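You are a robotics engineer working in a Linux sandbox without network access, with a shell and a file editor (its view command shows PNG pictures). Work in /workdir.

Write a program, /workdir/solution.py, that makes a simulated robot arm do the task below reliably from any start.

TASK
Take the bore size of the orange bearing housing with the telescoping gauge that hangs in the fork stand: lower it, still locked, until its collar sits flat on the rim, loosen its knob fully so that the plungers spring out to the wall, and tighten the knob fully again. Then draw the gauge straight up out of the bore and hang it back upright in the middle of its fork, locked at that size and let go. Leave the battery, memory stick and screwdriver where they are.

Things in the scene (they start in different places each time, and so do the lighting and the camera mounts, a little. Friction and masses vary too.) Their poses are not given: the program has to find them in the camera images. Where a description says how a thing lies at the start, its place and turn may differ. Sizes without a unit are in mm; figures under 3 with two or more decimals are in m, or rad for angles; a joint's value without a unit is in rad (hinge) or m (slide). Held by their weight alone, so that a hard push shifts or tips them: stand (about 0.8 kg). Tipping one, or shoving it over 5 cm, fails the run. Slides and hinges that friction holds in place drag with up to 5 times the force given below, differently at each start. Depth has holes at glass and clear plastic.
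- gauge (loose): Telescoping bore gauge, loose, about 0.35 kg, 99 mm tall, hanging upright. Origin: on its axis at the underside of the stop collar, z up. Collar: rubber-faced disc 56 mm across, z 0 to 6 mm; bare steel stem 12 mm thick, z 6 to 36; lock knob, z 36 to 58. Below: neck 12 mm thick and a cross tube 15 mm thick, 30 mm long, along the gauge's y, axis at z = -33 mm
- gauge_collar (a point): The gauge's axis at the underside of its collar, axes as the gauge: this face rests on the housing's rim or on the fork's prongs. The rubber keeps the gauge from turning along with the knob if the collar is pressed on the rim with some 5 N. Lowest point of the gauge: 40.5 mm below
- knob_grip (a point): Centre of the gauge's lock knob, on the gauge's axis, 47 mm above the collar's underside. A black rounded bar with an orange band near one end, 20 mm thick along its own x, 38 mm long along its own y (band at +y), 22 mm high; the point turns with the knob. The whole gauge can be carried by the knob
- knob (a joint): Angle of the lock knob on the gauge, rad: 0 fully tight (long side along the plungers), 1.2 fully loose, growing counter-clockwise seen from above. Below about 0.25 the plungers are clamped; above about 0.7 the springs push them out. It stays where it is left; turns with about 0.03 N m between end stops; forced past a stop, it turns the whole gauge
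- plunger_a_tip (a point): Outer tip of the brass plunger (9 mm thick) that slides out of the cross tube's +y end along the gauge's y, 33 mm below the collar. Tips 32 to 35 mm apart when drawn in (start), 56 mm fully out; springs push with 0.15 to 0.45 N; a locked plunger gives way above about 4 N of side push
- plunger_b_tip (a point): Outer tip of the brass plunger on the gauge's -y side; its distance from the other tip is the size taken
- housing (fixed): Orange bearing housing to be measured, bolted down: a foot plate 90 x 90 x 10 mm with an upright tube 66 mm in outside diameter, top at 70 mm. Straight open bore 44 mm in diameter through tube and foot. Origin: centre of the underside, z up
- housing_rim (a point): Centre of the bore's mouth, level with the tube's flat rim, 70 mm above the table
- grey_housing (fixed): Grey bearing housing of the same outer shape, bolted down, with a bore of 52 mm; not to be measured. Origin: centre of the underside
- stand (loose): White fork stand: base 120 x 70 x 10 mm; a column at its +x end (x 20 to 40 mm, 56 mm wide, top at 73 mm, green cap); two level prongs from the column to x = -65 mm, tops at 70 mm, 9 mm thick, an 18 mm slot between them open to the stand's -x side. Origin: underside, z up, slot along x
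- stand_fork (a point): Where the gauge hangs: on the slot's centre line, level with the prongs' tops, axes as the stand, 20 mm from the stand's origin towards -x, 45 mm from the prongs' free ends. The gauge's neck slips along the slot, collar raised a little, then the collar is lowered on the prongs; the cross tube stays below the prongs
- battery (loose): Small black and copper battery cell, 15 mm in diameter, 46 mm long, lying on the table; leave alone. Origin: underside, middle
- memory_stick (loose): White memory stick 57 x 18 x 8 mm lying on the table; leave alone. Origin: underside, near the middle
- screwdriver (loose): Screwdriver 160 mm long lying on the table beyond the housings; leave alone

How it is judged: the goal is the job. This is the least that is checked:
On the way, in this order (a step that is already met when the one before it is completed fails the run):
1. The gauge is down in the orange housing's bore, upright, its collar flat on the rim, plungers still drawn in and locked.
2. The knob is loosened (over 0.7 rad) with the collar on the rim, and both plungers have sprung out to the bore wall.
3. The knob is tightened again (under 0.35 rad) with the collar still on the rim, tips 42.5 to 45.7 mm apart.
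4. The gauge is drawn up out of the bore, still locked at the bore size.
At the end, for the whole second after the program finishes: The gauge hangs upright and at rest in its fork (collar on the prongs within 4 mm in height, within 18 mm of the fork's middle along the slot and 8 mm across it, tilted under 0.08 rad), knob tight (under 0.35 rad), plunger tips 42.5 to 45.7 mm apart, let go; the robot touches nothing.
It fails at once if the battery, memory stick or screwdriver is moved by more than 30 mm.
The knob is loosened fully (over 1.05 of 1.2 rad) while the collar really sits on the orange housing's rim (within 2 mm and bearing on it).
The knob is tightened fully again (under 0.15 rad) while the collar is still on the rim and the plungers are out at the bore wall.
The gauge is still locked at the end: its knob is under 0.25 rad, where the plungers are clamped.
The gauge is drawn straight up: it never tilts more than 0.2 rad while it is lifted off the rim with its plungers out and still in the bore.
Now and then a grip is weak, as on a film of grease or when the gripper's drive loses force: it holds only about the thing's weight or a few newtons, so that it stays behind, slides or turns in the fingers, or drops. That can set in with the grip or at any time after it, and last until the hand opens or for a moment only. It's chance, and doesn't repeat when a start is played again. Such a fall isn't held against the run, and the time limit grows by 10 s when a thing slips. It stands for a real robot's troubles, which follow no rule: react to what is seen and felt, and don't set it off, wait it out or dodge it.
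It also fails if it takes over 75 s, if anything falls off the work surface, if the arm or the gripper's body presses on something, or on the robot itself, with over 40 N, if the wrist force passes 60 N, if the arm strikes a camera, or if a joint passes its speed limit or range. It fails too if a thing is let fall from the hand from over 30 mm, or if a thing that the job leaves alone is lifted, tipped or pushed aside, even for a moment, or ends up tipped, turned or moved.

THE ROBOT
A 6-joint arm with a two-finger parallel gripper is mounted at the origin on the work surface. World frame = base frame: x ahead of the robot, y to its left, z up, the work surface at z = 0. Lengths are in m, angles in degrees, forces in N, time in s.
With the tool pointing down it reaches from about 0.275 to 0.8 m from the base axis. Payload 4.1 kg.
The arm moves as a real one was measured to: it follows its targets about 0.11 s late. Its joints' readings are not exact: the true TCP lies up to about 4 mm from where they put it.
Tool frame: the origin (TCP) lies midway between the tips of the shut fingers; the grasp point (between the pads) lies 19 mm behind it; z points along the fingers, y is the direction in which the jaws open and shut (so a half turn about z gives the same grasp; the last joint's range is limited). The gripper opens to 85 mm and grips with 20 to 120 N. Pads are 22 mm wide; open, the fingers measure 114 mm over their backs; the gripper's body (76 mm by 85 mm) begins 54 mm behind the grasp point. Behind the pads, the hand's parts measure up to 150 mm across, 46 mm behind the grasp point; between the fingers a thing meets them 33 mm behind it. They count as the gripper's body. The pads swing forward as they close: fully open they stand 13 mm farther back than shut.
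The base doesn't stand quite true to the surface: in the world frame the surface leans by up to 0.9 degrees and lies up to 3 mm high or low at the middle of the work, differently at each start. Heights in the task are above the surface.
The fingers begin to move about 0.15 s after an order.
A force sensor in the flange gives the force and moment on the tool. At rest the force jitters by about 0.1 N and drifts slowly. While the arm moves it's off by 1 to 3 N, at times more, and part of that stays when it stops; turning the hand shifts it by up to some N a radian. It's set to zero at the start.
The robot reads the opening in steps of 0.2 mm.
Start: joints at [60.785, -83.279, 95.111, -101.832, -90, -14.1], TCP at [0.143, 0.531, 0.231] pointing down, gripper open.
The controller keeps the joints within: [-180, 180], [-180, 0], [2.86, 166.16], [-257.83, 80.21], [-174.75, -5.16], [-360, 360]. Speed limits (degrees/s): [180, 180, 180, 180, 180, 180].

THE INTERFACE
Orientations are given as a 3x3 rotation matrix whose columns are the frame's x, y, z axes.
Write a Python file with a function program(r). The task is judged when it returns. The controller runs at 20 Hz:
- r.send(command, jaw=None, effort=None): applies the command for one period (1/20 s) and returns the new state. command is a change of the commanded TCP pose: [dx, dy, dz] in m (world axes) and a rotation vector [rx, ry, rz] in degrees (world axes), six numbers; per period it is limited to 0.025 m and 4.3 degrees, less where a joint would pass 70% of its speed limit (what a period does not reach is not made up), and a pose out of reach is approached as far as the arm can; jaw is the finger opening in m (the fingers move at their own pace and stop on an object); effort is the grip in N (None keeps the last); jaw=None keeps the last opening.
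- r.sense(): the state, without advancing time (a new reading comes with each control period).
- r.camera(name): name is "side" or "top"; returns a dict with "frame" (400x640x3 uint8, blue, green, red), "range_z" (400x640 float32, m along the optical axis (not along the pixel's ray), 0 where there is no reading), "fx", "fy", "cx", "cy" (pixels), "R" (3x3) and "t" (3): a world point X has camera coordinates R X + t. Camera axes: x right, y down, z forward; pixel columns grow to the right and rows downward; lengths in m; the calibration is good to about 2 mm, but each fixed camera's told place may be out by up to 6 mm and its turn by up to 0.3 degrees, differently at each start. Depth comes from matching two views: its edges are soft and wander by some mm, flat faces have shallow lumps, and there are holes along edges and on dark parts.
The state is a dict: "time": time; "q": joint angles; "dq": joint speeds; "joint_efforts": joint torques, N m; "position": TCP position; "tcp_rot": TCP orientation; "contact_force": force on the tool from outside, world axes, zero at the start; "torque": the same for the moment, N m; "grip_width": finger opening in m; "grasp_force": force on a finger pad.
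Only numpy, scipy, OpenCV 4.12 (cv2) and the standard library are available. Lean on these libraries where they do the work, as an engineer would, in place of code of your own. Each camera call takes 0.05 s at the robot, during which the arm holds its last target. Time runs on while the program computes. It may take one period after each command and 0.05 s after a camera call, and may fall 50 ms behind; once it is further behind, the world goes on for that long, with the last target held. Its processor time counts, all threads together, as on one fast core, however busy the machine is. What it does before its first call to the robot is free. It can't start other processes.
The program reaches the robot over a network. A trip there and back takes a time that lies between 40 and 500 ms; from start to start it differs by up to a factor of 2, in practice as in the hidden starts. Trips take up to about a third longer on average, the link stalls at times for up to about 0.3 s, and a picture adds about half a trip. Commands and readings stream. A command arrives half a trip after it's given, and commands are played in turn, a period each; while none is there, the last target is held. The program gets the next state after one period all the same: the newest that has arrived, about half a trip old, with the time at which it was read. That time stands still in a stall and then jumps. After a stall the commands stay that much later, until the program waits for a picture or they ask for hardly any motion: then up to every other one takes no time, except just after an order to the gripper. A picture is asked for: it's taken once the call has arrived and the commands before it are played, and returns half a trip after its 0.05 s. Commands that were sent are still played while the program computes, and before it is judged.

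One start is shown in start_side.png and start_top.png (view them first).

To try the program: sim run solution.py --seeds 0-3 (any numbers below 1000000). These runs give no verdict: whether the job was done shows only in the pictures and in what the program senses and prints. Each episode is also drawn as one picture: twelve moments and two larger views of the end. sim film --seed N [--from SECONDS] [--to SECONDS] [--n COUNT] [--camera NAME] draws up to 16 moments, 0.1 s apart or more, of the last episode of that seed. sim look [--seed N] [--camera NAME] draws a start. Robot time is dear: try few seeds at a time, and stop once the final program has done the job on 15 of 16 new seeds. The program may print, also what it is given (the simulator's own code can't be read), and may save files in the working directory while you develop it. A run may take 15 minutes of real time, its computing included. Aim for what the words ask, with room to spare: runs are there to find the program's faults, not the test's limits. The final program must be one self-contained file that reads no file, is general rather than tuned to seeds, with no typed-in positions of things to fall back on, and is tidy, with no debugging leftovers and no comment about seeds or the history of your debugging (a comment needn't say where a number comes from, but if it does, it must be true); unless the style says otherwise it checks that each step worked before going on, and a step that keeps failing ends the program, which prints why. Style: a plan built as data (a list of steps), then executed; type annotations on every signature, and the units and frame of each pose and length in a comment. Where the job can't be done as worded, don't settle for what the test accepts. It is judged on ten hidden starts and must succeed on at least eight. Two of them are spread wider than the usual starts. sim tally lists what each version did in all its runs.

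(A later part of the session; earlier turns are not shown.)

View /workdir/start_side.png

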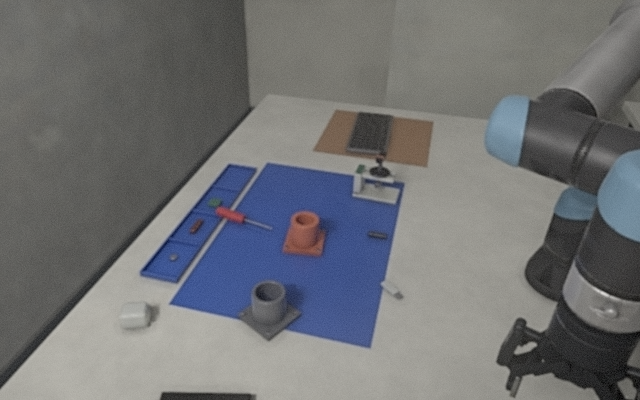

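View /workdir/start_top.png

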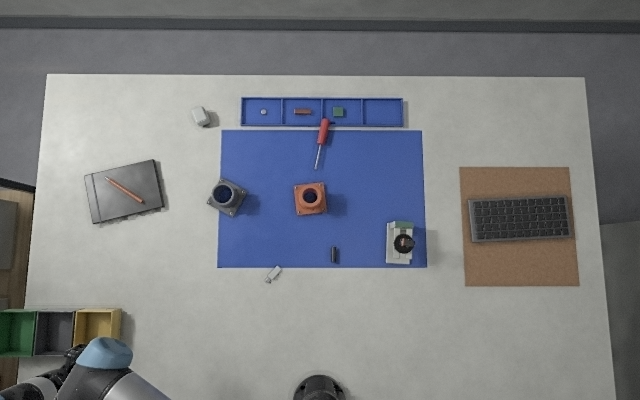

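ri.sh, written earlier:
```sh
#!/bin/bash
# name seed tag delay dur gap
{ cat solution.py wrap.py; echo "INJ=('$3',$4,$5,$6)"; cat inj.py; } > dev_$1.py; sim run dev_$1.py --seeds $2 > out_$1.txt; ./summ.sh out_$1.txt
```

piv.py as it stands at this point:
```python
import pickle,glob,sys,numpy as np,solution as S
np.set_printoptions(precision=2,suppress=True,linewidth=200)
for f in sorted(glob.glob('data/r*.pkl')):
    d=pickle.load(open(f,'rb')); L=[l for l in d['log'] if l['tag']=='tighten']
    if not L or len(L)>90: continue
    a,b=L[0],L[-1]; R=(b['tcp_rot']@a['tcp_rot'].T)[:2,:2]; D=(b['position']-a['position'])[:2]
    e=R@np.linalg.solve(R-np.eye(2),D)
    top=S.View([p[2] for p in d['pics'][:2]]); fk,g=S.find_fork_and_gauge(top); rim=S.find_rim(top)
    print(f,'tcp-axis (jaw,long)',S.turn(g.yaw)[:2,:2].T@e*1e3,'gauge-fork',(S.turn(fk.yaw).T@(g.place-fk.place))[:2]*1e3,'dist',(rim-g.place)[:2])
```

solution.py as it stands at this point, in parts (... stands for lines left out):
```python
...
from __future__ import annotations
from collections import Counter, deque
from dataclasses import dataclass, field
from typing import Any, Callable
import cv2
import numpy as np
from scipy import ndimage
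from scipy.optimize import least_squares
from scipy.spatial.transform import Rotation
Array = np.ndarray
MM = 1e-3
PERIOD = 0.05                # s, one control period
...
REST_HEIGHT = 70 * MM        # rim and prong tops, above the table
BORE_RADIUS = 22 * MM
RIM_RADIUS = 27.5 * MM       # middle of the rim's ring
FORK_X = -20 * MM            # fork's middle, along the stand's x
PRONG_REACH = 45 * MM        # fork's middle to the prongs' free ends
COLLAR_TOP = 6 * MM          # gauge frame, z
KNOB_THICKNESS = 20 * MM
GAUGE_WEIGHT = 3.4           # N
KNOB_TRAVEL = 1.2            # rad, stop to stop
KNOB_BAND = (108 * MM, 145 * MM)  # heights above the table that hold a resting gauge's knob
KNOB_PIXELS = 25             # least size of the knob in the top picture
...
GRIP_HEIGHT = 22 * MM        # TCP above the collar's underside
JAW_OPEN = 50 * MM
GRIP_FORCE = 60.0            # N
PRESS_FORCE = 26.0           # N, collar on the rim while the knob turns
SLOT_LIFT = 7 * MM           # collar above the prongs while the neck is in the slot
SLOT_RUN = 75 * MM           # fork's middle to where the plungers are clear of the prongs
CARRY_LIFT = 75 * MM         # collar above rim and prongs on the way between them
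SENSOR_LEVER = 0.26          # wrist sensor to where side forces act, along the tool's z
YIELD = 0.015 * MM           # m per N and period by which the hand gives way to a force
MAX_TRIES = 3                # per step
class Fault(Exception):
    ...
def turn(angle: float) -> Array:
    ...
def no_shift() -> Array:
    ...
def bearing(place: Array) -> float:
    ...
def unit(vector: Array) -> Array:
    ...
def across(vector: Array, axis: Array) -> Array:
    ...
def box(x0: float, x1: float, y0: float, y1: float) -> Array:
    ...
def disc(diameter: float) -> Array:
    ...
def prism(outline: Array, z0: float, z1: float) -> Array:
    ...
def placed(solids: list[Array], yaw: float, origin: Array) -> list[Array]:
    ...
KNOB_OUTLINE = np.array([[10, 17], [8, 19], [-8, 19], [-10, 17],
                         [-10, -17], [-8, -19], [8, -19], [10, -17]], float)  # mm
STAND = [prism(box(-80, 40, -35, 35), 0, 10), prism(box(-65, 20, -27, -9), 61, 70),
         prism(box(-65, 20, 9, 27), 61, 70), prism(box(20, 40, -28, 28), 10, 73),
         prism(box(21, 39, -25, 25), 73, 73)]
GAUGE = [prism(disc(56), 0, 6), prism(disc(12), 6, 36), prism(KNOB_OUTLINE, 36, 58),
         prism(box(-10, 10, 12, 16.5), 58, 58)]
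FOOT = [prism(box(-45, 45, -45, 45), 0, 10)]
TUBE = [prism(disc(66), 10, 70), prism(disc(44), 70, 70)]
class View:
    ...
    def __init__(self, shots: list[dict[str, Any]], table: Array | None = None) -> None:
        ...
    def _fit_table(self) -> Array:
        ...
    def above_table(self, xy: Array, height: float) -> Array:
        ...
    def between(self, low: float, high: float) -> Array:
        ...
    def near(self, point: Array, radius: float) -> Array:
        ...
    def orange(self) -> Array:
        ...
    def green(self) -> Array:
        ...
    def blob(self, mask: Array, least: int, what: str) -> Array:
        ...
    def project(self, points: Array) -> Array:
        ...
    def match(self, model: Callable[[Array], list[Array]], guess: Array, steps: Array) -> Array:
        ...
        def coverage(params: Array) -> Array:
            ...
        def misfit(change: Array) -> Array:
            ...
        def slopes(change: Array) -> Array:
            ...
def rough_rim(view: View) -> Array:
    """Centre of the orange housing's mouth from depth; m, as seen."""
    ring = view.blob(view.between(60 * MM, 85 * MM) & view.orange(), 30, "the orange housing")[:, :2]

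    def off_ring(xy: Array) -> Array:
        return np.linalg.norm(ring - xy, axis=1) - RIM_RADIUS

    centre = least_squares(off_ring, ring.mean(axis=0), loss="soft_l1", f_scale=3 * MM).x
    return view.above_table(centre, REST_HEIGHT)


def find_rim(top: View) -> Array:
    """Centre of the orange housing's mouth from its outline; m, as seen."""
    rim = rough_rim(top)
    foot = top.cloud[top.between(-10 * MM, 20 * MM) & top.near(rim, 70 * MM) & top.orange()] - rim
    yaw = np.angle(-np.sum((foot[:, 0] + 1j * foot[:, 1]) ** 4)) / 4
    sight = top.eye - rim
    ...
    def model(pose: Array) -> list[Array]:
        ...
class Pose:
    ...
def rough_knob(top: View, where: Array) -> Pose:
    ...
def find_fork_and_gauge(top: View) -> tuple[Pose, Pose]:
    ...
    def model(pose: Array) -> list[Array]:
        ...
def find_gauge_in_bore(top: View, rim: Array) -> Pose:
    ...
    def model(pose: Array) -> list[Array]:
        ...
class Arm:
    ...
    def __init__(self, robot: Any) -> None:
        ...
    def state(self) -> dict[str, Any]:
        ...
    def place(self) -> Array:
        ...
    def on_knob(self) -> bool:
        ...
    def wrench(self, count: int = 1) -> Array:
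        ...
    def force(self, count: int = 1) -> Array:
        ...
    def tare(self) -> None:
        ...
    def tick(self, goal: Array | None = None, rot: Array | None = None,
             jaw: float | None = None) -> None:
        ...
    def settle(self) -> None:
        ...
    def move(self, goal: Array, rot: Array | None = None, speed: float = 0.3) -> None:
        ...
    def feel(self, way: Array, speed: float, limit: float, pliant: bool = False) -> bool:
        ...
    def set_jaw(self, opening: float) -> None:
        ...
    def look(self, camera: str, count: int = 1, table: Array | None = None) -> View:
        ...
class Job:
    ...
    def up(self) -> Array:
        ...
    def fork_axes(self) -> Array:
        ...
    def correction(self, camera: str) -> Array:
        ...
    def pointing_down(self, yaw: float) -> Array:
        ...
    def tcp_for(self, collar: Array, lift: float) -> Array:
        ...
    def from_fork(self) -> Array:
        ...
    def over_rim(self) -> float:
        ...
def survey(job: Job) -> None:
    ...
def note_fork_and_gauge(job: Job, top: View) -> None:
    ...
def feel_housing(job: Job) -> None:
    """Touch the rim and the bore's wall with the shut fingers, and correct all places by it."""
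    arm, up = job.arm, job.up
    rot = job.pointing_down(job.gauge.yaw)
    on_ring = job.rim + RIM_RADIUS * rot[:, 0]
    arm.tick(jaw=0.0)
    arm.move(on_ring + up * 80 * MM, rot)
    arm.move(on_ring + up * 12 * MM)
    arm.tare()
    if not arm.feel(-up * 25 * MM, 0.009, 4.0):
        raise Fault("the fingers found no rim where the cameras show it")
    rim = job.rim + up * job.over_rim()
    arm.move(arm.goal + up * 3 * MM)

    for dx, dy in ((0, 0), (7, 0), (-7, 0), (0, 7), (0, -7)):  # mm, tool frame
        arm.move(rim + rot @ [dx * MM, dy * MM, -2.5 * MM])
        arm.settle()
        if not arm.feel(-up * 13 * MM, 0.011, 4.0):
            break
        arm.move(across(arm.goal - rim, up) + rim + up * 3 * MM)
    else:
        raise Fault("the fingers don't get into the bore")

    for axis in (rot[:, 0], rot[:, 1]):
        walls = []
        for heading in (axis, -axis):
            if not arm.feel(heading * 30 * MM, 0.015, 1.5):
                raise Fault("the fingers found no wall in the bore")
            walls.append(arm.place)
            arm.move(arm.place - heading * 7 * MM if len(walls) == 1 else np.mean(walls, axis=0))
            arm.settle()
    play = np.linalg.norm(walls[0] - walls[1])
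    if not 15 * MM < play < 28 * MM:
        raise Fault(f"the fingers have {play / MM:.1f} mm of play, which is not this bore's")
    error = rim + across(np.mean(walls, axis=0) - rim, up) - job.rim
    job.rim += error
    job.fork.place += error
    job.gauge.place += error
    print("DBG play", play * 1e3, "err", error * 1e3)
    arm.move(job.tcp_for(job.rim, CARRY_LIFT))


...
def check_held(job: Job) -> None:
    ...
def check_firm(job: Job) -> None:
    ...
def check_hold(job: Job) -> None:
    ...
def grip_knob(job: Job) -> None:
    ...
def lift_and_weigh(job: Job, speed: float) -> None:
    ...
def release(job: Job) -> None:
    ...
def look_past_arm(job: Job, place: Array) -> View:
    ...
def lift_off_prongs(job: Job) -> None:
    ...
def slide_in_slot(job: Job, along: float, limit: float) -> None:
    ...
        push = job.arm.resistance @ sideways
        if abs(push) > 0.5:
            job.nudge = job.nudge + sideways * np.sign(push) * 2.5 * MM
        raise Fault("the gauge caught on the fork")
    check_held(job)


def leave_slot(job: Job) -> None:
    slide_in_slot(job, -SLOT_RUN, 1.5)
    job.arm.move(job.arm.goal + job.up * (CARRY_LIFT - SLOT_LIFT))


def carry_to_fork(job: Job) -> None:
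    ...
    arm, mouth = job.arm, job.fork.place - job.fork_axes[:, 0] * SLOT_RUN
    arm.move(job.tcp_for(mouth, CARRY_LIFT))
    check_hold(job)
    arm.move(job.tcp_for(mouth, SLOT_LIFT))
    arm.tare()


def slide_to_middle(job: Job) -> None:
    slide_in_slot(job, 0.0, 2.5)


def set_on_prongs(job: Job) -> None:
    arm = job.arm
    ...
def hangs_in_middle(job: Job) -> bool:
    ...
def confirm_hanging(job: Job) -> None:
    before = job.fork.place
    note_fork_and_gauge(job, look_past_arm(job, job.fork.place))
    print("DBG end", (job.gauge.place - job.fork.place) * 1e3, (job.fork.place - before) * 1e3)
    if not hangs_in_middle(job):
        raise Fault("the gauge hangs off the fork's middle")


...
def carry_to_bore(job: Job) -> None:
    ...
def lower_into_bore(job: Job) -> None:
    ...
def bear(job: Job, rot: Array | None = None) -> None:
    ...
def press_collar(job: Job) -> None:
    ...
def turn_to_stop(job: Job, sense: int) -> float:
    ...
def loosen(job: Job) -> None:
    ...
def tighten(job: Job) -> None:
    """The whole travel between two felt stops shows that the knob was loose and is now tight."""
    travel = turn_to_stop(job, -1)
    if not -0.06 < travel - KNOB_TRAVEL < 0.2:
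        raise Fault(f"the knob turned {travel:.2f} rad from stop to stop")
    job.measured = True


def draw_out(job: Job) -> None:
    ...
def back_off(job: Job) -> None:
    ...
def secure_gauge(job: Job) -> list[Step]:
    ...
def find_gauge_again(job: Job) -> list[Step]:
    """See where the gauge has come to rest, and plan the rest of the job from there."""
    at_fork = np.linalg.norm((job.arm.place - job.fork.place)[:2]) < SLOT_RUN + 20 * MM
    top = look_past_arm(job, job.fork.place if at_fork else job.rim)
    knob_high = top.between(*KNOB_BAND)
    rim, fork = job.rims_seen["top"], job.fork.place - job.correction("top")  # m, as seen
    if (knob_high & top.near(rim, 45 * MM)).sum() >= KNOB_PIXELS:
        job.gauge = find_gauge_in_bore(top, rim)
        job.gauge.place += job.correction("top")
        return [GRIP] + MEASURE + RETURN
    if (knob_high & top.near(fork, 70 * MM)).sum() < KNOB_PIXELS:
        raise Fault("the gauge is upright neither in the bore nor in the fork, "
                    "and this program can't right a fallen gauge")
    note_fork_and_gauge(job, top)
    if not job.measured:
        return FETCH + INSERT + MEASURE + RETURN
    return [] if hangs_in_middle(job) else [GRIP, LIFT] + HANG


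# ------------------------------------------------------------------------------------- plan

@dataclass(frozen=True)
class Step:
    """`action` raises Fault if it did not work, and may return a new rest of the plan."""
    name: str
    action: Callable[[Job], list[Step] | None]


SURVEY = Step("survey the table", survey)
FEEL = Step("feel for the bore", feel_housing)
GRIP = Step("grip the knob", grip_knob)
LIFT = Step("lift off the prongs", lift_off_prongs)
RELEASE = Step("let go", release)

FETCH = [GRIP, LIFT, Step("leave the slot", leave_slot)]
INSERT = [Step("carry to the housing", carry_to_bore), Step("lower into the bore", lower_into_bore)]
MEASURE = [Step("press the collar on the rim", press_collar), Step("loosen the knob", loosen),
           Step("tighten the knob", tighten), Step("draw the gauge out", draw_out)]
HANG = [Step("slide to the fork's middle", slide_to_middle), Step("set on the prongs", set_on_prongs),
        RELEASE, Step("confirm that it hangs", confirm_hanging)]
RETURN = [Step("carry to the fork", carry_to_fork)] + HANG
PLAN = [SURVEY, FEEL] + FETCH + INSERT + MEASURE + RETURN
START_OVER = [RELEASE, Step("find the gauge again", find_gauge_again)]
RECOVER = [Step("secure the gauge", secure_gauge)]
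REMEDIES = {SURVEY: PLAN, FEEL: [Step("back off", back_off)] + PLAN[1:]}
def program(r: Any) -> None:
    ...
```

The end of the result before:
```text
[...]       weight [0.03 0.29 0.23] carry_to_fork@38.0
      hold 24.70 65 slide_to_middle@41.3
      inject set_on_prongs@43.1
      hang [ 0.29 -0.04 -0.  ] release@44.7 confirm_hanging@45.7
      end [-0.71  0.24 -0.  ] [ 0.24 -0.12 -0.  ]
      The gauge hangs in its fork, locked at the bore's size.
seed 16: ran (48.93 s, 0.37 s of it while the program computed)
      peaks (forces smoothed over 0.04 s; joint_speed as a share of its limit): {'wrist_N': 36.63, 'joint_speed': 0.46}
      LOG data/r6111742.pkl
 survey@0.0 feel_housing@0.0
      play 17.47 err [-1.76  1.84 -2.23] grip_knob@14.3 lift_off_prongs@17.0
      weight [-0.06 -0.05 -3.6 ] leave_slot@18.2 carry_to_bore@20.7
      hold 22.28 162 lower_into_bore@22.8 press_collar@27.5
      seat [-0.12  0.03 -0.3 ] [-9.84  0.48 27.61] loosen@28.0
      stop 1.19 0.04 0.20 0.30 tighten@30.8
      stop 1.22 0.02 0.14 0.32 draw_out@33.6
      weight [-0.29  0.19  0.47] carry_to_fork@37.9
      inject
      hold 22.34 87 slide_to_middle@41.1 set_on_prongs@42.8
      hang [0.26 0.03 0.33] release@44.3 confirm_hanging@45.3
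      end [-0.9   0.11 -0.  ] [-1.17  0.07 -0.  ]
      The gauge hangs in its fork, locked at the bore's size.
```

```bash
cd /workdir; sed -i 's/(green > 1.1 \* red) \& (green > blue)/(green > 1.1 * red) \& (green > 0.92 * blue)/' solution.py; python3 - <<'E'
import pickle,glob,numpy as np
np.set_printoptions(precision=1,suppress=True,linewidth=200)
import os
for f in sorted(glob.glob('data/r*.pkl'),key=os.path.getmtime)[-16:]:
    L=pickle.load(open(f,'rb'))['log']; F=np.array([np.linalg.norm(l['contact_force']) for l in L]); i=F.argmax(); t=np.array([l['time'] for l in L])
    o=''
    for tag in('leave_slot','slide_to_middle'):
        K=[l for l in L if l['tag']==tag][:32]
        if K: M=np.array([l['torque'][:2] for l in K])/.26; d=np.linalg.norm(M-np.median(M,0),axis=1); o+=f' {tag} {d.max():.1f}@{d.argmax()}'
    print(f,round(F[i],1),L[i]['tag'],round(t[i],1),L[i]['contact_force'],np.diff(t[i-6:i+1])*100,o)
E
(./ri.sh G 14 carry_to_bore 18 2 0.024; ./ri.sh I 16 carry_to_fork 15 2 0.024) | grep -vE "printed|^$|1 run"
```

```text
data/r86253960.pkl 24.0 tighten 40.2 [-2.7  0.5 23.9] [5. 5. 5. 5. 5. 5.]  leave_slot 0.5@2 slide_to_middle 0.3@2
data/r88482342.pkl 30.4 loosen 32.6 [-11.6   3.7  27.9] [5. 5. 5. 5. 5. 5.]  leave_slot 0.5@2 slide_to_middle 0.4@2
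data/r90515049.pkl 30.0 tighten 49.3 [-5.  -1.9 29.5] [5. 5. 5. 5. 5. 5.]  leave_slot 0.5@3 slide_to_middle 0.9@18
data/r93249160.pkl 25.9 feel_housing 4.8 [-12.7   0.   22.5] [5. 5. 5. 5. 5. 5.]  leave_slot 0.6@2
data/r95062730.pkl 36.6 feel_housing 12.3 [-30.9 -12.   15.5] [5. 5. 5. 5. 5. 5.]  leave_slot 0.4@3 slide_to_middle 0.4@3
data/r95062845.pkl 34.6 feel_housing 5.3 [-14.9   0.1  31.2] [5. 5. 5. 5. 5. 5.]  leave_slot 1.4@12 slide_to_middle 1.6@16
data/r95062871.pkl 24.5 feel_housing 9.1 [ 14.2  16.9 -10.7] [4.2 5.8 5.  5.  5.  5. ]  leave_slot 0.5@2 slide_to_middle 0.4@2
data/r95062507.pkl 28.9 feel_housing 12.8 [-25.3   5.7  12.8] [5. 5. 5. 5. 5. 5.]  leave_slot 0.5@3 slide_to_middle 0.5@3
data/r96789144.pkl 27.6 feel_housing 4.6 [-13.2  -6.3  23.4] [5. 5. 5. 5. 5. 5.]  leave_slot 0.6@2 slide_to_middle 0.4@2
data/r96901700.pkl 24.7 tighten 31.1 [ 0.5 -1.1 24.7] [5. 5. 5. 5. 5. 5.]  leave_slot 0.4@2 slide_to_middle 0.5@2
data/r96850229.pkl 24.3 tighten 33.7 [ 0.7  0.2 24.3] [5. 5. 5. 5. 5. 5.]  leave_slot 0.5@2 slide_to_middle 0.4@2
data/r97093007.pkl 31.5 feel_housing 4.9 [-14.6  -0.2  27.9] [5. 5. 5. 5. 5. 5.]  leave_slot 0.5@8 slide_to_middle 0.5@2
data/r116558.pkl 24.0 tighten 43.6 [ 2.   1.2 23.9] [5. 5. 5. 5. 5. 5.]  leave_slot 3.6@7 slide_to_middle 0.6@2
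data/r2227817.pkl 37.5 feel_housing 5.8 [-16.8   4.7  33.2] [5. 5. 5. 5. 5. 5.]  leave_slot 0.5@2 slide_to_middle 0.6@2
data/r4129700.pkl 34.1 feel_housing 5.7 [-15.4   0.4  30.4] [5. 5. 5. 5. 5. 5.]  leave_slot 0.4@2 slide_to_middle 0.5@2
data/r6111742.pkl 39.9 feel_housing 5.2 [-16.7  -0.2  36.2] [5. 5. 5. 5. 5. 5.]  leave_slot 0.4@2 slide_to_middle 0.4@2
seed 14: ran (48.9 s, 0.32 s of it while the program computed)
      peaks (forces smoothed over 0.04 s; joint_speed as a share of its limit): {'wrist_N': 37.56, 'joint_speed': 0.5}
      LOG data/r7652762.pkl
 survey@0.0 feel_housing@0.0
      play 17.21 err [-1.63 -5.66 -1.95] grip_knob@13.9 lift_off_prongs@16.3
      weight [ 0.1  -0.01 -5.06] leave_slot@17.5 carry_to_bore@20.0
      inject
      Step 'carry to the housing' failed: the knob is not between the fingers. secure_gauge@21.9 release@22.0 find_gauge_again@22.6 grip_knob@24.2 press_collar@27.3
      seat [-0.27 -0.11  0.05] [-10.8    2.43  28.08] loosen@27.7
      stop 1.24 0.04 0.33 0.53 tighten@30.7
      stop 1.23 0.02 0.15 0.43 draw_out@33.6
      weight [ 0.21 -0.53 -4.94] carry_to_fork@38.0
      hold 23.95 73 slide_to_middle@41.0 set_on_prongs@42.9
      hang [ 0.26 -0.1   0.47] release@44.4 confirm_hanging@45.5
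      end [-0.65 -0.17 -0.  ] [-0.21  0.69 -0.01]
      The gauge hangs in its fork, locked at the bore's size.
seed 16: ran (46.87 s, 0.23 s of it while the program computed)
      peaks (forces smoothed over 0.04 s; joint_speed as a share of its limit): {'wrist_N': 36.51, 'joint_speed': 0.46}
      LOG data/r9445436.pkl
 survey@0.0 feel_housing@0.0
      play 17.44 err [-1.74  1.84 -2.22] grip_knob@14.3 lift_off_prongs@17.0
      weight [-0.09 -0.12 -4.25] leave_slot@18.1 carry_to_bore@20.6
      hold 22.75 135 lower_into_bore@22.7 press_collar@27.4
      seat [-0.1  -0.04 -0.27] [-9.57  0.48 27.25] loosen@27.9
      stop 1.20 0.04 0.28 0.28 tighten@30.7
      stop 1.22 0.02 0.15 0.32 draw_out@33.6
      weight [-0.28  0.08  0.41] carry_to_fork@37.8
      inject
      Step 'carry to the fork' failed: the knob is not between the fingers. secure_gauge@40.0 release@40.1 find_gauge_again@40.7
      Step 'find the gauge again' failed: the gauge is upright neither in the bore nor in the fork, and this program can't right a fallen gauge. secure_gauge@42.4 release@42.8 find_gauge_again@42.9
      Step 'find the gauge again' failed: the gauge is upright neither in the bore nor in the fork, and this program can't right a fallen gauge. secure_gauge@44.4 release@44.9 find_gauge_again@45.0
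      Step 'find the gauge again' failed: the gauge is upright neither in the bore nor in the fork, and this program can't right a fallen gauge.
      Giving up: step 'find the gauge again' keeps failing.
```

```bash
cd /workdir; cat > t8.py <<'E'
import solution as S,pickle,glob,numpy as np
from scipy.optimize import least_squares
MM=1e-3; o=[]; seen=set()
for f in sorted(glob.glob('data/r*.pkl')):
    d=pickle.load(open(f,'rb')); L=[l for l in d['log'] if l['tag']=='lower_into_bore']
    key=tuple(np.round(d['pics'][0][2]['t'],4))
    if not L or key in seen: continue
    seen.add(key); true=L[-1]['position'][:2]
    top,side=S.View([p[2] for p in d['pics'][:2]]),S.View([d['pics'][2][2]])
    a=S.find_rim(top)[:2]; b=S.rough_rim(side)[:2]
    q=side.blob(side.between(.065,.085)&side.orange(),1,'')[:,:2]; c=least_squares(lambda c:np.linalg.norm(q-c,axis=1)-.0275,b,loss='soft_l1',f_scale=.003).x
    o.append(np.r_[a-true,b-true,c-true,(a+b)/2-true,(a+c)/2-true]*1e3)
np.set_printoptions(precision=1,suppress=True,linewidth=200); o=np.array(o); print(len(o)); print(o.mean(0)); print(o.std(0)); print(np.linalg.norm(o.reshape(len(o),-1,2),axis=2).max(0))
E
OMP_NUM_THREADS=1 python3 t8.py
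```

```text
19
[ 0.4  0.7 -0.3  4.3 -0.2  3.8  0.1  2.5  0.1  2.2]
[3.9 3.6 3.4 3.3 3.5 3.2 2.1 2.7 2.1 2.6]
[ 9.3 11.1 10.6  7.9  7.7]
```

```bash
cd /workdir; python3 - <<'E'
s=open('solution.py').read()
def rep(a,b):
    global s
    assert s.count(a)==1,(a,s.count(a)); s=s.replace(a,b)
rep('''f_scale=3 * MM).x
    return view.above_table(centre, REST_HEIGHT)
''','''f_scale=3 * MM).x
    # Soft depth edges blend the near wall into the ring, which draws it towards the camera.
    sight = unit(view.above_table(centre, REST_HEIGHT) - view.eye)
    return view.above_table(centre + 5 * MM * sight[:2], REST_HEIGHT)
''')
rep("arm.move(on_ring + up * 12 * MM)","arm.move(on_ring + up * 9 * MM)")
rep("arm.feel(-up * 25 * MM, 0.009, 4.0)","arm.feel(-up * 22 * MM, 0.006, 3.5)")
rep("arm.feel(-up * 13 * MM, 0.011, 4.0)","arm.feel(-up * 13 * MM, 0.009, 4.0)")
rep("0.015, 1.5)","0.012, 1.5)")
open('dbg.py','w').write(s)
import re
s=re.sub(r'\n[^\n]*DBG[^\n]*','',s)
rep("    before = job.fork.place\n","")
rep('''    job.measured = True
''','''    job.measured = True
    print(f"The knob is tight again, {travel:.2f} rad from its loose stop.")
''')
open('solution.py','w').write(s)
E
cat solution.py; awk 'length>100{print FILENAME": "FNR}' solution.py
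```

```text
"""Take the orange housing's bore size with the telescoping gauge and hang the gauge back.

Units are m, rad, s, N and N m unless a comment says otherwise. "World" is the robot's base
frame as the arm's own readings give it; "as seen" is the same frame as one camera gives it,
which is some mm off until the hand has felt the housing.
"""
from __future__ import annotations

from collections import Counter, deque
from dataclasses import dataclass, field
from typing import Any, Callable

import cv2
import numpy as np
from scipy import ndimage
from scipy.optimize import least_squares
from scipy.spatial.transform import Rotation

Array = np.ndarray
MM = 1e-3
PERIOD = 0.05                # s, one control period

# The things; lengths in m.
REST_HEIGHT = 70 * MM        # rim and prong tops, above the table
BORE_RADIUS = 22 * MM
RIM_RADIUS = 27.5 * MM       # middle of the rim's ring
FORK_X = -20 * MM            # fork's middle, along the stand's x
PRONG_REACH = 45 * MM        # fork's middle to the prongs' free ends
COLLAR_TOP = 6 * MM          # gauge frame, z
KNOB_THICKNESS = 20 * MM
GAUGE_WEIGHT = 3.4           # N
KNOB_TRAVEL = 1.2            # rad, stop to stop
KNOB_BAND = (108 * MM, 145 * MM)  # heights above the table that hold a resting gauge's knob
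KNOB_PIXELS = 25             # least size of the knob in the top picture

# How they are handled; lengths in m.
GRIP_HEIGHT = 22 * MM        # TCP above the collar's underside
JAW_OPEN = 50 * MM
GRIP_FORCE = 60.0            # N
PRESS_FORCE = 26.0           # N, collar on the rim while the knob turns
SLOT_LIFT = 7 * MM           # collar above the prongs while the neck is in the slot
SLOT_RUN = 75 * MM           # fork's middle to where the plungers are clear of the prongs
CARRY_LIFT = 75 * MM         # collar above rim and prongs on the way between them
SENSOR_LEVER = 0.26          # wrist sensor to where side forces act, along the tool's z
YIELD = 0.015 * MM           # m per N and period by which the hand gives way to a force
MAX_TRIES = 3                # per step


class Fault(Exception):
    """A step did not work; the message says what was seen or felt."""


def turn(angle: float) -> Array:
    """Rotation by `angle` (rad) about z."""
    return Rotation.from_rotvec([0.0, 0.0, angle]).as_matrix()


def no_shift() -> Array:
    return np.zeros(3)


def bearing(place: Array) -> float:
    """Direction (rad) of a place or vector in the x-y plane."""
    return np.arctan2(place[1], place[0])


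def unit(vector: Array) -> Array:
    return vector / np.linalg.norm(vector)


def across(vector: Array, axis: Array) -> Array:
    """The part of `vector` (or of each row) at right angles to the unit vector `axis`."""
    return vector - np.multiply.outer(vector @ axis, axis)


# ---------------------------------------------------------------------------- shape models

def box(x0: float, x1: float, y0: float, y1: float) -> Array:
    """Rectangular outline; mm."""
    return np.array([[x0, y0], [x1, y0], [x1, y1], [x0, y1]], float)


def disc(diameter: float) -> Array:
    """Round outline about the origin; mm."""
    angles = np.linspace(0, 2 * np.pi, 24, endpoint=False)
    return np.c_[np.cos(angles), np.sin(angles)] * diameter / 2


def prism(outline: Array, z0: float, z1: float) -> Array:
    """Convex solid from mm measures: its bottom and top corners, (2, n, 3) in m."""
    return np.array([np.c_[outline, np.full(len(outline), z)] for z in (z0, z1)]) * MM


def placed(solids: list[Array], yaw: float, origin: Array) -> list[Array]:
    """The solids turned by `yaw` (rad) and moved to `origin` (m)."""
    rot = turn(yaw)
    return [solid @ rot.T + origin for solid in solids]


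# Each in the thing's own frame, in the order in which the top camera sees them overlap.
KNOB_OUTLINE = np.array([[10, 17], [8, 19], [-8, 19], [-10, 17],
                         [-10, -17], [-8, -19], [8, -19], [10, -17]], float)  # mm
STAND = [prism(box(-80, 40, -35, 35), 0, 10), prism(box(-65, 20, -27, -9), 61, 70),
         prism(box(-65, 20, 9, 27), 61, 70), prism(box(20, 40, -28, 28), 10, 73),
         prism(box(21, 39, -25, 25), 73, 73)]
GAUGE = [prism(disc(56), 0, 6), prism(disc(12), 6, 36), prism(KNOB_OUTLINE, 36, 58),
         prism(box(-10, 10, 12, 16.5), 58, 58)]
FOOT = [prism(box(-45, 45, -45, 45), 0, 10)]
TUBE = [prism(disc(66), 10, 70), prism(disc(44), 70, 70)]


# ---------------------------------------------------------------------------------- vision

class View:
    """The mean of some pictures from one camera. All places are in m, as seen."""

    def __init__(self, shots: list[dict[str, Any]], table: Array | None = None) -> None:
        shot = shots[0]
        self.image = np.mean([s["frame"] for s in shots], axis=0, dtype=np.float32)
        depths = np.array([s["range_z"] for s in shots])
        count = (depths > 0).sum(axis=0)
        depth = np.where(count > 0, depths.sum(axis=0) / np.maximum(count, 1), np.nan)
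        self.lens = np.array([[shot["fx"], 0, shot["cx"]], [0, shot["fy"], shot["cy"]], [0, 0, 1]])
        self.rot, self.shift = np.array(shot["R"]), np.array(shot["t"])
        self.eye = -self.rot.T @ self.shift
        row, col = np.indices(depth.shape)
        rays = np.dstack([col, row, np.ones(depth.shape)]) @ (np.linalg.inv(self.lens).T @ self.rot)
        self.cloud = self.eye + rays * depth[..., None]
        x, y, z = np.moveaxis(self.cloud, -1, 0)
        self.in_reach = (x > 0.25) & (np.hypot(x, y) < 0.85) & (np.abs(y) < 0.5)
        self.table = self._fit_table() if table is None else table  # z = table . (x, y, 1)
        self.height = z - (self.table[0] * x + self.table[1] * y + self.table[2])

    def _fit_table(self) -> Array:
        points = self.cloud[self.in_reach & (np.abs(self.cloud[..., 2]) < 35 * MM)][::5]
        points = points[(points[:, 0] < 0.75) & (np.abs(points[:, 1]) < 0.36)]
        design = np.c_[points[:, :2], np.ones(len(points))]
        flat = np.ones(len(points), bool)
        for tolerance in (10 * MM, 6 * MM, 4 * MM, 4 * MM):
            plane = np.linalg.lstsq(design[flat], points[flat, 2], rcond=None)[0]
            flat = np.abs(design @ plane - points[:, 2]) < tolerance
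        return plane

    def above_table(self, xy: Array, height: float) -> Array:
        """The point `height` (m) above the table at `xy` (m)."""
        return np.r_[xy, self.table @ np.r_[xy, 1.0] + height]

    def between(self, low: float, high: float) -> Array:
        """Mask of the pixels within reach that lie `low` to `high` (m) above the table."""
        return self.in_reach & (self.height > low) & (self.height < high)

    def near(self, point: Array, radius: float) -> Array:
        """Mask of the pixels within `radius` (m) of the vertical through `point` (m)."""
        return np.linalg.norm(self.cloud[..., :2] - point[:2], axis=-1) < radius

    def orange(self) -> Array:
        blue, green, red = np.moveaxis(self.image, -1, 0)
        return (red > 1.25 * green) & (red > 1.4 * blue)

    def green(self) -> Array:
        blue, green, red = np.moveaxis(self.image, -1, 0)
        return (green > 1.1 * red) & (green > 0.92 * blue)

    def blob(self, mask: Array, least: int, what: str) -> Array:
        """Points of the mask's largest patch, which must have `least` pixels."""
        labels, _ = ndimage.label(mask, np.ones((3, 3)))
        sizes = np.bincount(labels.ravel(), minlength=2)[1:]
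        if sizes.max() < least:
            raise Fault(f"{what} is not to be seen")
        return self.cloud[labels == 1 + sizes.argmax()]

    def project(self, points: Array) -> Array:
        """Pixel (column, row) of each point."""
        scaled = (points @ self.rot.T + self.shift) @ self.lens.T
        return scaled[..., :2] / scaled[..., 2:]

    def match(self, model: Callable[[Array], list[Array]], guess: Array, steps: Array) -> Array:
        """Refine the pose parameters `guess` until a drawing of `model` matches the picture.

        Each solid's top and sides get the colour that fits best, so lighting doesn't matter.
        `steps` holds a small change of each parameter, in the parameter's own unit.
        """
        fine = 4  # samples per pixel and direction
        solids = model(guess)
        corners = self.project(np.vstack([solid.reshape(-1, 3) for solid in solids]))
        low, high = corners.min(axis=0).astype(int) - 6, corners.max(axis=0).astype(int) + 7
        (cols, rows), faces = high - low, 2 * len(solids) + 1
        crop = self.image[low[1]:high[1], low[0]:high[0]]
        pixel_of = np.kron(np.arange(rows * cols).reshape(rows, cols), np.ones((fine, fine), int))

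        def coverage(params: Array) -> Array:
            labels = np.zeros(pixel_of.shape, np.uint8)
            for index, solid in enumerate(model(params)):
                ends = np.rint(((self.project(solid) - low + 0.5) * fine - 0.5) * 16).astype(np.int32)
                cv2.fillConvexPoly(labels, cv2.convexHull(ends.reshape(-1, 2)), 2 * index + 1, shift=4)
                cv2.fillConvexPoly(labels, ends[1], 2 * index + 2, shift=4)
            share = np.bincount((pixel_of * faces + labels).ravel(), minlength=rows * cols * faces)
            return cv2.GaussianBlur(share.reshape(rows, cols, faces) / fine ** 2, (0, 0), 0.5)

        outside = ndimage.distance_transform_edt(coverage(guess)[..., 0] > 0.5)
        nearest = ndimage.distance_transform_edt(outside < 2.5, return_indices=True)[1]
        used = outside < 3
        backdrop = cv2.GaussianBlur(crop[tuple(nearest)], (0, 0), 0.8)[used]

        def misfit(change: Array) -> Array:
            share = coverage(guess + change * steps)[used]
            own, rest = share[:, 1:], crop[used] - share[:, :1] * backdrop
            colours = np.linalg.solve(own.T @ own + 0.01 * np.eye(faces - 1), own.T @ rest)
            return (own @ colours - rest).ravel()

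        def slopes(change: Array) -> Array:
            return np.stack([misfit(change + e) - misfit(change - e) for e in np.eye(len(guess))], 1) / 2

        best = least_squares(misfit, np.zeros(len(guess)), slopes, loss="soft_l1", f_scale=12,
                             x_scale=3, max_nfev=8)
        return guess + best.x * steps


def rough_rim(view: View) -> Array:
    """Centre of the orange housing's mouth from depth; m, as seen."""
    ring = view.blob(view.between(60 * MM, 85 * MM) & view.orange(), 30, "the orange housing")[:, :2]

    def off_ring(xy: Array) -> Array:
        return np.linalg.norm(ring - xy, axis=1) - RIM_RADIUS

    centre = least_squares(off_ring, ring.mean(axis=0), loss="soft_l1", f_scale=3 * MM).x
    # Soft depth edges blend the near wall into the ring, which draws it towards the camera.
    sight = unit(view.above_table(centre, REST_HEIGHT) - view.eye)
    return view.above_table(centre + 5 * MM * sight[:2], REST_HEIGHT)


def find_rim(top: View) -> Array:
    """Centre of the orange housing's mouth from its outline; m, as seen."""
    rim = rough_rim(top)
    foot = top.cloud[top.between(-10 * MM, 20 * MM) & top.near(rim, 70 * MM) & top.orange()] - rim
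    yaw = np.angle(-np.sum((foot[:, 0] + 1j * foot[:, 1]) ** 4)) / 4
    sight = top.eye - rim
    floor = disc(44) + sight[:2] / sight[2] * REST_HEIGHT / MM  # mm: the table, through the bore
    floor *= np.minimum(1, BORE_RADIUS / MM / np.linalg.norm(floor, axis=1))[:, None]

    def model(pose: Array) -> list[Array]:
        origin = top.above_table(pose[:2], 0)
        return placed(FOOT, pose[2], origin) + placed(TUBE + [prism(floor, 70, 70)], 0, origin)

    pose = top.match(model, np.r_[rim[:2], yaw], np.array([MM, MM, 0.02]))
    return top.above_table(pose[:2], REST_HEIGHT)


@dataclass
class Pose:
    """An upright thing's place (m) and its turn about the vertical (rad)."""
    place: Array
    yaw: float


def rough_knob(top: View, where: Array) -> Pose:
    """Collar centre and knob turn (as seen) of a gauge standing at rest height within a mask."""
    knob = top.blob(top.between(*KNOB_BAND) & where, KNOB_PIXELS, "the upright gauge")
    centre = knob[:, :2].mean(axis=0)
    long_side = np.linalg.eigh(np.cov(knob[:, :2].T))[1][:, 1]
    tint = top.image[..., 2] - top.image[..., 0]
    face = top.between(*KNOB_BAND) & top.near(centre, 25 * MM)
    if (top.cloud[face][:, :2] - centre) @ long_side @ (tint[face] - tint[face].mean()) < 0:
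        long_side = -long_side  # the orange band marks the knob's +y end
    return Pose(top.above_table(centre, REST_HEIGHT), bearing(long_side) - np.pi / 2)


def find_fork_and_gauge(top: View) -> tuple[Pose, Pose]:
    """The fork's middle, and the collar and knob of the gauge hanging in it; as seen."""
    cap = top.blob(top.between(55 * MM, 90 * MM) & top.green(), 15, "the stand").mean(axis=0)
    gauge = rough_knob(top, top.near(cap, 0.11))
    slot = unit((cap - gauge.place)[:2])

    def model(pose: Array) -> list[Array]:
        return (placed(STAND, pose[2], top.above_table(pose[:2], 0))
                + placed(GAUGE, pose[5], top.above_table(pose[3:5], REST_HEIGHT)))

    pose = np.r_[cap[:2] - 30 * MM * slot, bearing(slot), gauge.place[:2], gauge.yaw]
    for _ in range(2):
        pose = top.match(model, pose, np.array([MM, MM, 0.02, MM, MM, 0.06]))
    fork = pose[:2] + FORK_X * turn(pose[2])[:2, 0]
    return (Pose(top.above_table(fork, REST_HEIGHT), pose[2]),
            Pose(top.above_table(pose[3:5], REST_HEIGHT), pose[5]))


def find_gauge_in_bore(top: View, rim: Array) -> Pose:
    """Collar and knob of the gauge resting on the housing whose mouth is at `rim`; as seen."""
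    gauge = rough_knob(top, top.near(rim, 45 * MM))
    tube = placed(TUBE, 0, top.above_table(rim[:2], 0))

    def model(pose: Array) -> list[Array]:
        return tube + placed(GAUGE, pose[2], top.above_table(pose[:2], REST_HEIGHT))

    pose = top.match(model, np.r_[gauge.place[:2], gauge.yaw], np.array([MM, MM, 0.06]))
    return Pose(top.above_table(pose[:2], REST_HEIGHT), pose[2])


# ------------------------------------------------------------------------------------- arm

class Arm:
    """Motion and feel. Places are TCP positions in m, rotations 3x3, both in the world frame."""

    def __init__(self, robot: Any) -> None:
        self.robot = robot
        self.readings = deque([robot.sense()], maxlen=4)
        self.goal = self.place.copy()            # last commanded TCP position
        self.rot = self.state["tcp_rot"].copy()  # last commanded TCP rotation
        self.fresh = True                        # False while the link stalls
        self.zero = np.zeros(6)                  # force and moment that count as none
        self.resistance = np.zeros(3)            # force that last stopped `feel`

    @property
    def state(self) -> dict[str, Any]:
        return self.readings[-1]

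    @property
    def place(self) -> Array:
        return self.state["position"]

    @property
    def on_knob(self) -> bool:
        """Whether the fingers stand as far apart as the knob is thick."""
        return abs(self.state["grip_width"] - KNOB_THICKNESS) < 4 * MM
< truncated lines 324-476 >
...k and gauge both tell where its centre line is."""
    job.fork, job.gauge = find_fork_and_gauge(top)
    sideways = job.fork_axes[:, 1]
    apart = (job.gauge.place - job.fork.place) @ sideways
    if abs(apart) > 7 * MM:
        raise Fault("the gauge does not hang in the slot")
    job.fork.place += job.correction("top") + sideways * apart / 2
    job.gauge.place += job.correction("top") - sideways * apart / 2


def feel_housing(job: Job) -> None:
    """Touch the rim and the bore's wall with the shut fingers, and correct all places by it."""
    arm, up = job.arm, job.up
    rot = job.pointing_down(job.gauge.yaw)
    on_ring = job.rim + RIM_RADIUS * rot[:, 0]
    arm.tick(jaw=0.0)
    arm.move(on_ring + up * 80 * MM, rot)
    arm.move(on_ring + up * 9 * MM)
    arm.tare()
    if not arm.feel(-up * 22 * MM, 0.006, 3.5):
        raise Fault("the fingers found no rim where the cameras show it")
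    rim = job.rim + up * job.over_rim()
    arm.move(arm.goal + up * 3 * MM)

    for dx, dy in ((0, 0), (7, 0), (-7, 0), (0, 7), (0, -7)):  # mm, tool frame
        arm.move(rim + rot @ [dx * MM, dy * MM, -2.5 * MM])
        arm.settle()
        if not arm.feel(-up * 13 * MM, 0.009, 4.0):
            break
        arm.move(across(arm.goal - rim, up) + rim + up * 3 * MM)
    else:
        raise Fault("the fingers don't get into the bore")

    for axis in (rot[:, 0], rot[:, 1]):
        walls = []
        for heading in (axis, -axis):
            if not arm.feel(heading * 30 * MM, 0.012, 1.5):
                raise Fault("the fingers found no wall in the bore")
            walls.append(arm.place)
            arm.move(arm.place - heading * 7 * MM if len(walls) == 1 else np.mean(walls, axis=0))
            arm.settle()
    play = np.linalg.norm(walls[0] - walls[1])
    if not 15 * MM < play < 28 * MM:
        raise Fault(f"the fingers have {play / MM:.1f} mm of play, which is not this bore's")
    error = rim + across(np.mean(walls, axis=0) - rim, up) - job.rim
    job.rim += error
    job.fork.place += error
    job.gauge.place += error
    arm.move(job.tcp_for(job.rim, CARRY_LIFT))


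# ---------------------------------------------------------------------- holding the gauge

def check_held(job: Job) -> None:
    if not job.arm.on_knob:
        raise Fault("the knob is not between the fingers")


def check_firm(job: Job) -> None:
    check_held(job)
    if job.arm.state["grasp_force"] < GRIP_FORCE / 2:
        raise Fault("the fingers have lost their force")


def check_hold(job: Job) -> None:
    """See from the side whether the gauge has slid down in the fingers, and allow for it."""
    arm = job.arm
    arm.settle()
    side = arm.look("side", table=job.tables["side"])
    points = side.cloud.reshape(-1, 3) + job.correction("side") - arm.place
    drop, radius = -points @ job.up, np.linalg.norm(across(points, job.up), axis=1)
    drop = drop[(radius > 10 * MM) & (radius < 28 * MM) & (drop > 6 * MM) & (drop < 55 * MM)]
    alike = np.abs(drop[:, None] - drop) < 2.5 * MM
    arm.tick()
    check_held(job)
    if alike.sum(axis=1).max(initial=0) >= 20:  # the collar's top is the densest level sheet
        hold = drop[alike[alike.sum(axis=1).argmax()]].mean() + COLLAR_TOP
        if hold - job.hold > 5.5 * MM:
            print(f"The gauge has slid {(hold - job.hold) / MM:.0f} mm in the fingers.")
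            job.hold = hold


def grip_knob(job: Job) -> None:
    """Come down on the resting gauge and close on the knob's flat sides."""
    arm = job.arm
    job.hold, job.nudge = GRIP_HEIGHT, no_shift()
    rot = job.pointing_down(job.gauge.yaw - 0.04)  # err clockwise, which can't loosen the knob
    arm.tick(jaw=JAW_OPEN)
    arm.move(job.tcp_for(job.gauge.place, 60 * MM), rot)
    arm.move(job.tcp_for(job.gauge.place, 0))
    arm.tare()
    job.tared_weight = 0.0
    arm.set_jaw(0.0)
    check_firm(job)


def lift_and_weigh(job: Job, speed: float) -> None:
    """Raise the collar by SLOT_LIFT at `speed` (m/s) and feel that the hand bears the gauge.

    The lift ends on the way down, so that a gauge that stayed behind pushes instead of pulling.
    """
    arm = job.arm
    if arm.feel(job.up * (SLOT_LIFT + 3.5 * MM), speed, 12.0, pliant=True):
        raise Fault("the gauge is stuck")
    arm.move(arm.goal - job.up * 3.5 * MM)
    arm.settle()
    check_firm(job)
    if job.tared_weight - arm.force(4) @ job.up < 0.45 * GAUGE_WEIGHT:
        raise Fault("the gauge stayed behind")


def release(job: Job) -> None:
    """Open the fingers and rise clear of the knob."""
    arm = job.arm
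    arm.set_jaw(JAW_OPEN)
    if arm.state["grip_width"] < JAW_OPEN - 5 * MM:
        raise Fault("the fingers don't open")
    arm.move(arm.goal + job.up * max(GRIP_HEIGHT + CARRY_LIFT - job.over_rim(), 0))


def look_past_arm(job: Job, place: Array) -> View:
    """Swing the arm to the left of `place` (m, world) and take a picture from above."""
    arm = job.arm
    swing = bearing(place) + 0.6 - bearing(arm.goal)
    legs = int(abs(swing) / 0.9) + 1
    for _ in range(legs):
        arm.move(turn(swing / legs) @ arm.goal, turn(swing / legs) @ arm.rot)
    arm.settle()
    return arm.look("top", 2, job.tables["top"])


# ------------------------------------------------------------------------------ at the fork

def lift_off_prongs(job: Job) -> None:
    lift_and_weigh(job, 0.025)


def slide_in_slot(job: Job, along: float, limit: float) -> None:
    """Move the neck along the slot to `along` (m from the fork's middle) against `limit` (N)."""
    slot, sideways, _ = job.fork_axes.T
    if job.arm.feel(slot * (along - job.from_fork()[0]), 0.05, limit, pliant=True):
        push = job.arm.resistance @ sideways
        if abs(push) > 0.5:
            job.nudge = job.nudge + sideways * np.sign(push) * 2.5 * MM
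        raise Fault("the gauge caught on the fork")
    check_held(job)


def leave_slot(job: Job) -> None:
    slide_in_slot(job, -SLOT_RUN, 1.5)
    job.arm.move(job.arm.goal + job.up * (CARRY_LIFT - SLOT_LIFT))


def carry_to_fork(job: Job) -> None:
    """Bring the gauge down in front of the slot's mouth."""
    arm, mouth = job.arm, job.fork.place - job.fork_axes[:, 0] * SLOT_RUN
    arm.move(job.tcp_for(mouth, CARRY_LIFT))
    check_hold(job)
    arm.move(job.tcp_for(mouth, SLOT_LIFT))
    arm.tare()


def slide_to_middle(job: Job) -> None:
    slide_in_slot(job, 0.0, 2.5)


def set_on_prongs(job: Job) -> None:
    arm = job.arm
    arm.tare()
    if not arm.feel(-job.up * (SLOT_LIFT + 7 * MM), 0.007, 3.5):
        raise Fault("the collar found no prongs")
    arm.settle()


def hangs_in_middle(job: Job) -> bool:
    return bool(np.linalg.norm(job.gauge.place - job.fork.place) < 8 * MM)


def confirm_hanging(job: Job) -> None:
    note_fork_and_gauge(job, look_past_arm(job, job.fork.place))
    if not hangs_in_middle(job):
        raise Fault("the gauge hangs off the fork's middle")


# --------------------------------------------------------------------------- at the housing

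def carry_to_bore(job: Job) -> None:
    job.arm.move(job.tcp_for(job.rim, CARRY_LIFT))
    check_hold(job)


def lower_into_bore(job: Job) -> None:
    """Lower the locked gauge until the collar touches the rim."""
    arm, up = job.arm, job.up
    arm.move(job.tcp_for(job.rim, 48 * MM))
    arm.tare()
    if arm.feel(-up * 15 * MM, 0.014, 4.0, pliant=True):
        plungers = arm.rot[:, 0]
        job.nudge = job.nudge + plungers * np.sign(arm.resistance @ plungers) * 3.5 * MM
        raise Fault("the gauge met the rim")
    if arm.feel(-up * 27 * MM, 0.02, 4.0, pliant=True):
        raise Fault("the gauge stopped short in the bore")
    arm.tare()
    job.tared_weight, job.sag = GAUGE_WEIGHT, arm.place - arm.goal
    if not arm.feel(-up * 13 * MM, 0.007, 4.0):
        raise Fault("the collar found no rim")
    if job.hold > GRIP_HEIGHT + 8 * MM:
        raise Fault("too little of the knob is between the pads to turn it")


def bear(job: Job, rot: Array | None = None) -> None:
    """One period of pressing the collar on the rim, free of side force, with the hand at `rot`."""
    arm = job.arm
    arm.tick(arm.goal + (arm.force() - job.up * PRESS_FORCE) * YIELD * 0.9 * arm.fresh, rot)
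    check_firm(job)
    if job.seated_at - job.over_rim() > 3 * MM:
        raise Fault("the fingers slide down the knob")


def press_collar(job: Job) -> None:
    job.seated_at = job.over_rim()
    for _ in range(60):
        bear(job)
        if job.arm.force(2) @ job.up > 0.85 * PRESS_FORCE:
            return
    raise Fault("the collar does not bear on the rim")


def turn_to_stop(job: Job, sense: int) -> float:
    """Turn the knob (+1: counter-clockwise from above) to its end stop; return the turn in rad."""
    arm, up = job.arm, job.up
    start, sent, drags = arm.rot, 0.0, []
    for _ in range(160):
        turned = sense * Rotation.from_matrix(arm.state["tcp_rot"] @ start.T).as_rotvec() @ up
        if turned > KNOB_TRAVEL + 0.25:
            break
        if turned > 0.1:
            drags.append(-sense * arm.wrench(2)[3:] @ up)  # N m against the turn
            if drags[-1] > min(np.median(drags[-20:]), 0.18) + 0.11:
                for _ in range(8):
                    bear(job)
                return turned
        rate = 0.7 if 0.05 < sent < KNOB_TRAVEL - 0.2 else 0.3  # rad/s
        sent += rate * PERIOD * arm.fresh
        bear(job, Rotation.from_rotvec(sense * sent * up).as_matrix() @ start)
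    raise Fault("the knob's end stop was not felt")


def loosen(job: Job) -> None:
    job.measured = False
    turn_to_stop(job, +1)


def tighten(job: Job) -> None:
    """The whole travel between two felt stops shows that the knob was loose and is now tight."""
    travel = turn_to_stop(job, -1)
    if not -0.06 < travel - KNOB_TRAVEL < 0.2:
        raise Fault(f"the knob turned {travel:.2f} rad from stop to stop")
    job.measured = True
    print(f"The knob is tight again, {travel:.2f} rad from its loose stop.")


def draw_out(job: Job) -> None:
    """Ease off and draw the gauge up the bore, giving way to the wall's push on the plungers."""
    arm = job.arm
    arm.move(arm.place - job.sag, speed=0.004)
    lift_and_weigh(job, 0.012)
    if arm.feel(job.up * 36 * MM, 0.025, 10.0, pliant=True):
        raise Fault("the gauge sticks in the bore")
    check_held(job)
    job.nudge = no_shift()
    arm.move(arm.goal + job.up * (CARRY_LIFT - SLOT_LIFT - 36 * MM))


# --------------------------------------------------------------------------------- recovery

def back_off(job: Job) -> None:
    """Rise from the housing with the empty hand."""
    job.arm.move(job.arm.goal + job.up * 40 * MM)


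def secure_gauge(job: Job) -> list[Step]:
    """Set the gauge down where it has support; if it has none, make ready to go on with it."""
    arm, up = job.arm, job.up
    arm.tick(arm.place)
    arm.settle()
    if not JAW_OPEN - 5 * MM > arm.state["grip_width"] > 8 * MM:
        return START_OVER
    along, aside, lift = job.from_fork()
    at_fork = -SLOT_RUN - 10 * MM < along < 30 * MM and abs(aside) < 20 * MM and lift < 25 * MM
    in_slot = at_fork and along > 3 * MM - PRONG_REACH
    in_bore = (np.linalg.norm(across(arm.place - job.rim, up)) < 15 * MM
               and job.over_rim() - job.hold < 32 * MM)
    if in_slot and along < -25 * MM:
        slide_in_slot(job, -20 * MM, 6.0)
    if in_slot or in_bore:
        drop = job.from_fork()[2] if in_slot else job.over_rim() - job.hold
        arm.feel(-up * max(drop + 4 * MM, MM), 0.012, 5.0, pliant=True)
        return START_OVER
    if at_fork:
        arm.move(arm.goal - job.fork_axes[:, 0] * (SLOT_RUN + along), speed=0.05)
    arm.move(arm.goal + up * (job.hold + CARRY_LIFT - job.over_rim()))
    return RETURN if job.measured else INSERT + MEASURE + RETURN


def find_gauge_again(job: Job) -> list[Step]:
    """See where the gauge has come to rest, and plan the rest of the job from there."""
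    at_fork = np.linalg.norm((job.arm.place - job.fork.place)[:2]) < SLOT_RUN + 20 * MM
    top = look_past_arm(job, job.fork.place if at_fork else job.rim)
    knob_high = top.between(*KNOB_BAND)
    rim, fork = job.rims_seen["top"], job.fork.place - job.correction("top")  # m, as seen
    if (knob_high & top.near(rim, 45 * MM)).sum() >= KNOB_PIXELS:
        job.gauge = find_gauge_in_bore(top, rim)
        job.gauge.place += job.correction("top")
        return [GRIP] + MEASURE + RETURN
    if (knob_high & top.near(fork, 70 * MM)).sum() < KNOB_PIXELS:
        raise Fault("the gauge is upright neither in the bore nor in the fork, "
                    "and this program can't right a fallen gauge")
    note_fork_and_gauge(job, top)
    if not job.measured:
        return FETCH + INSERT + MEASURE + RETURN
    return [] if hangs_in_middle(job) else [GRIP, LIFT] + HANG


# ------------------------------------------------------------------------------------- plan

@dataclass(frozen=True)
class Step:
    """`action` raises Fault if it did not work, and may return a new rest of the plan."""
    name: str
    action: Callable[[Job], list[Step] | None]


SURVEY = Step("survey the table", survey)
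FEEL = Step("feel for the bore", feel_housing)
GRIP = Step("grip the knob", grip_knob)
LIFT = Step("lift off the prongs", lift_off_prongs)
RELEASE = Step("let go", release)

FETCH = [GRIP, LIFT, Step("leave the slot", leave_slot)]
INSERT = [Step("carry to the housing", carry_to_bore), Step("lower into the bore", lower_into_bore)]
MEASURE = [Step("press the collar on the rim", press_collar), Step("loosen the knob", loosen),
           Step("tighten the knob", tighten), Step("draw the gauge out", draw_out)]
HANG = [Step("slide to the fork's middle", slide_to_middle), Step("set on the prongs", set_on_prongs),
        RELEASE, Step("confirm that it hangs", confirm_hanging)]
RETURN = [Step("carry to the fork", carry_to_fork)] + HANG
PLAN = [SURVEY, FEEL] + FETCH + INSERT + MEASURE + RETURN

START_OVER = [RELEASE, Step("find the gauge again", find_gauge_again)]
RECOVER = [Step("secure the gauge", secure_gauge)]
REMEDIES = {SURVEY: PLAN, FEEL: [Step("back off", back_off)] + PLAN[1:]}


def program(r: Any) -> None:
    """Execute the plan. After a fault, go on with the step's remedy, or else with RECOVER."""
    job, plan, faults = Job(Arm(r)), list(PLAN), Counter()
    while plan:
        step = plan.pop(0)
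        try:
            rest = step.action(job)
        except Fault as fault:
            faults[step] += 1
            print(f"Step '{step.name}' failed: {fault}.")
            if faults[step] >= MAX_TRIES:
                print(f"Giving up: step '{step.name}' keeps failing.")
                return
            rest = REMEDIES.get(step, RECOVER)
        if rest is not None:
            plan = list(rest)
    print("The gauge hangs in its fork, locked at the bore's size.")
solution.py: 194
solution.py: 195
solution.py: 212
solution.py: 221
solution.py: 331
solution.py: 358
solution.py: 369
solution.py: 819
```

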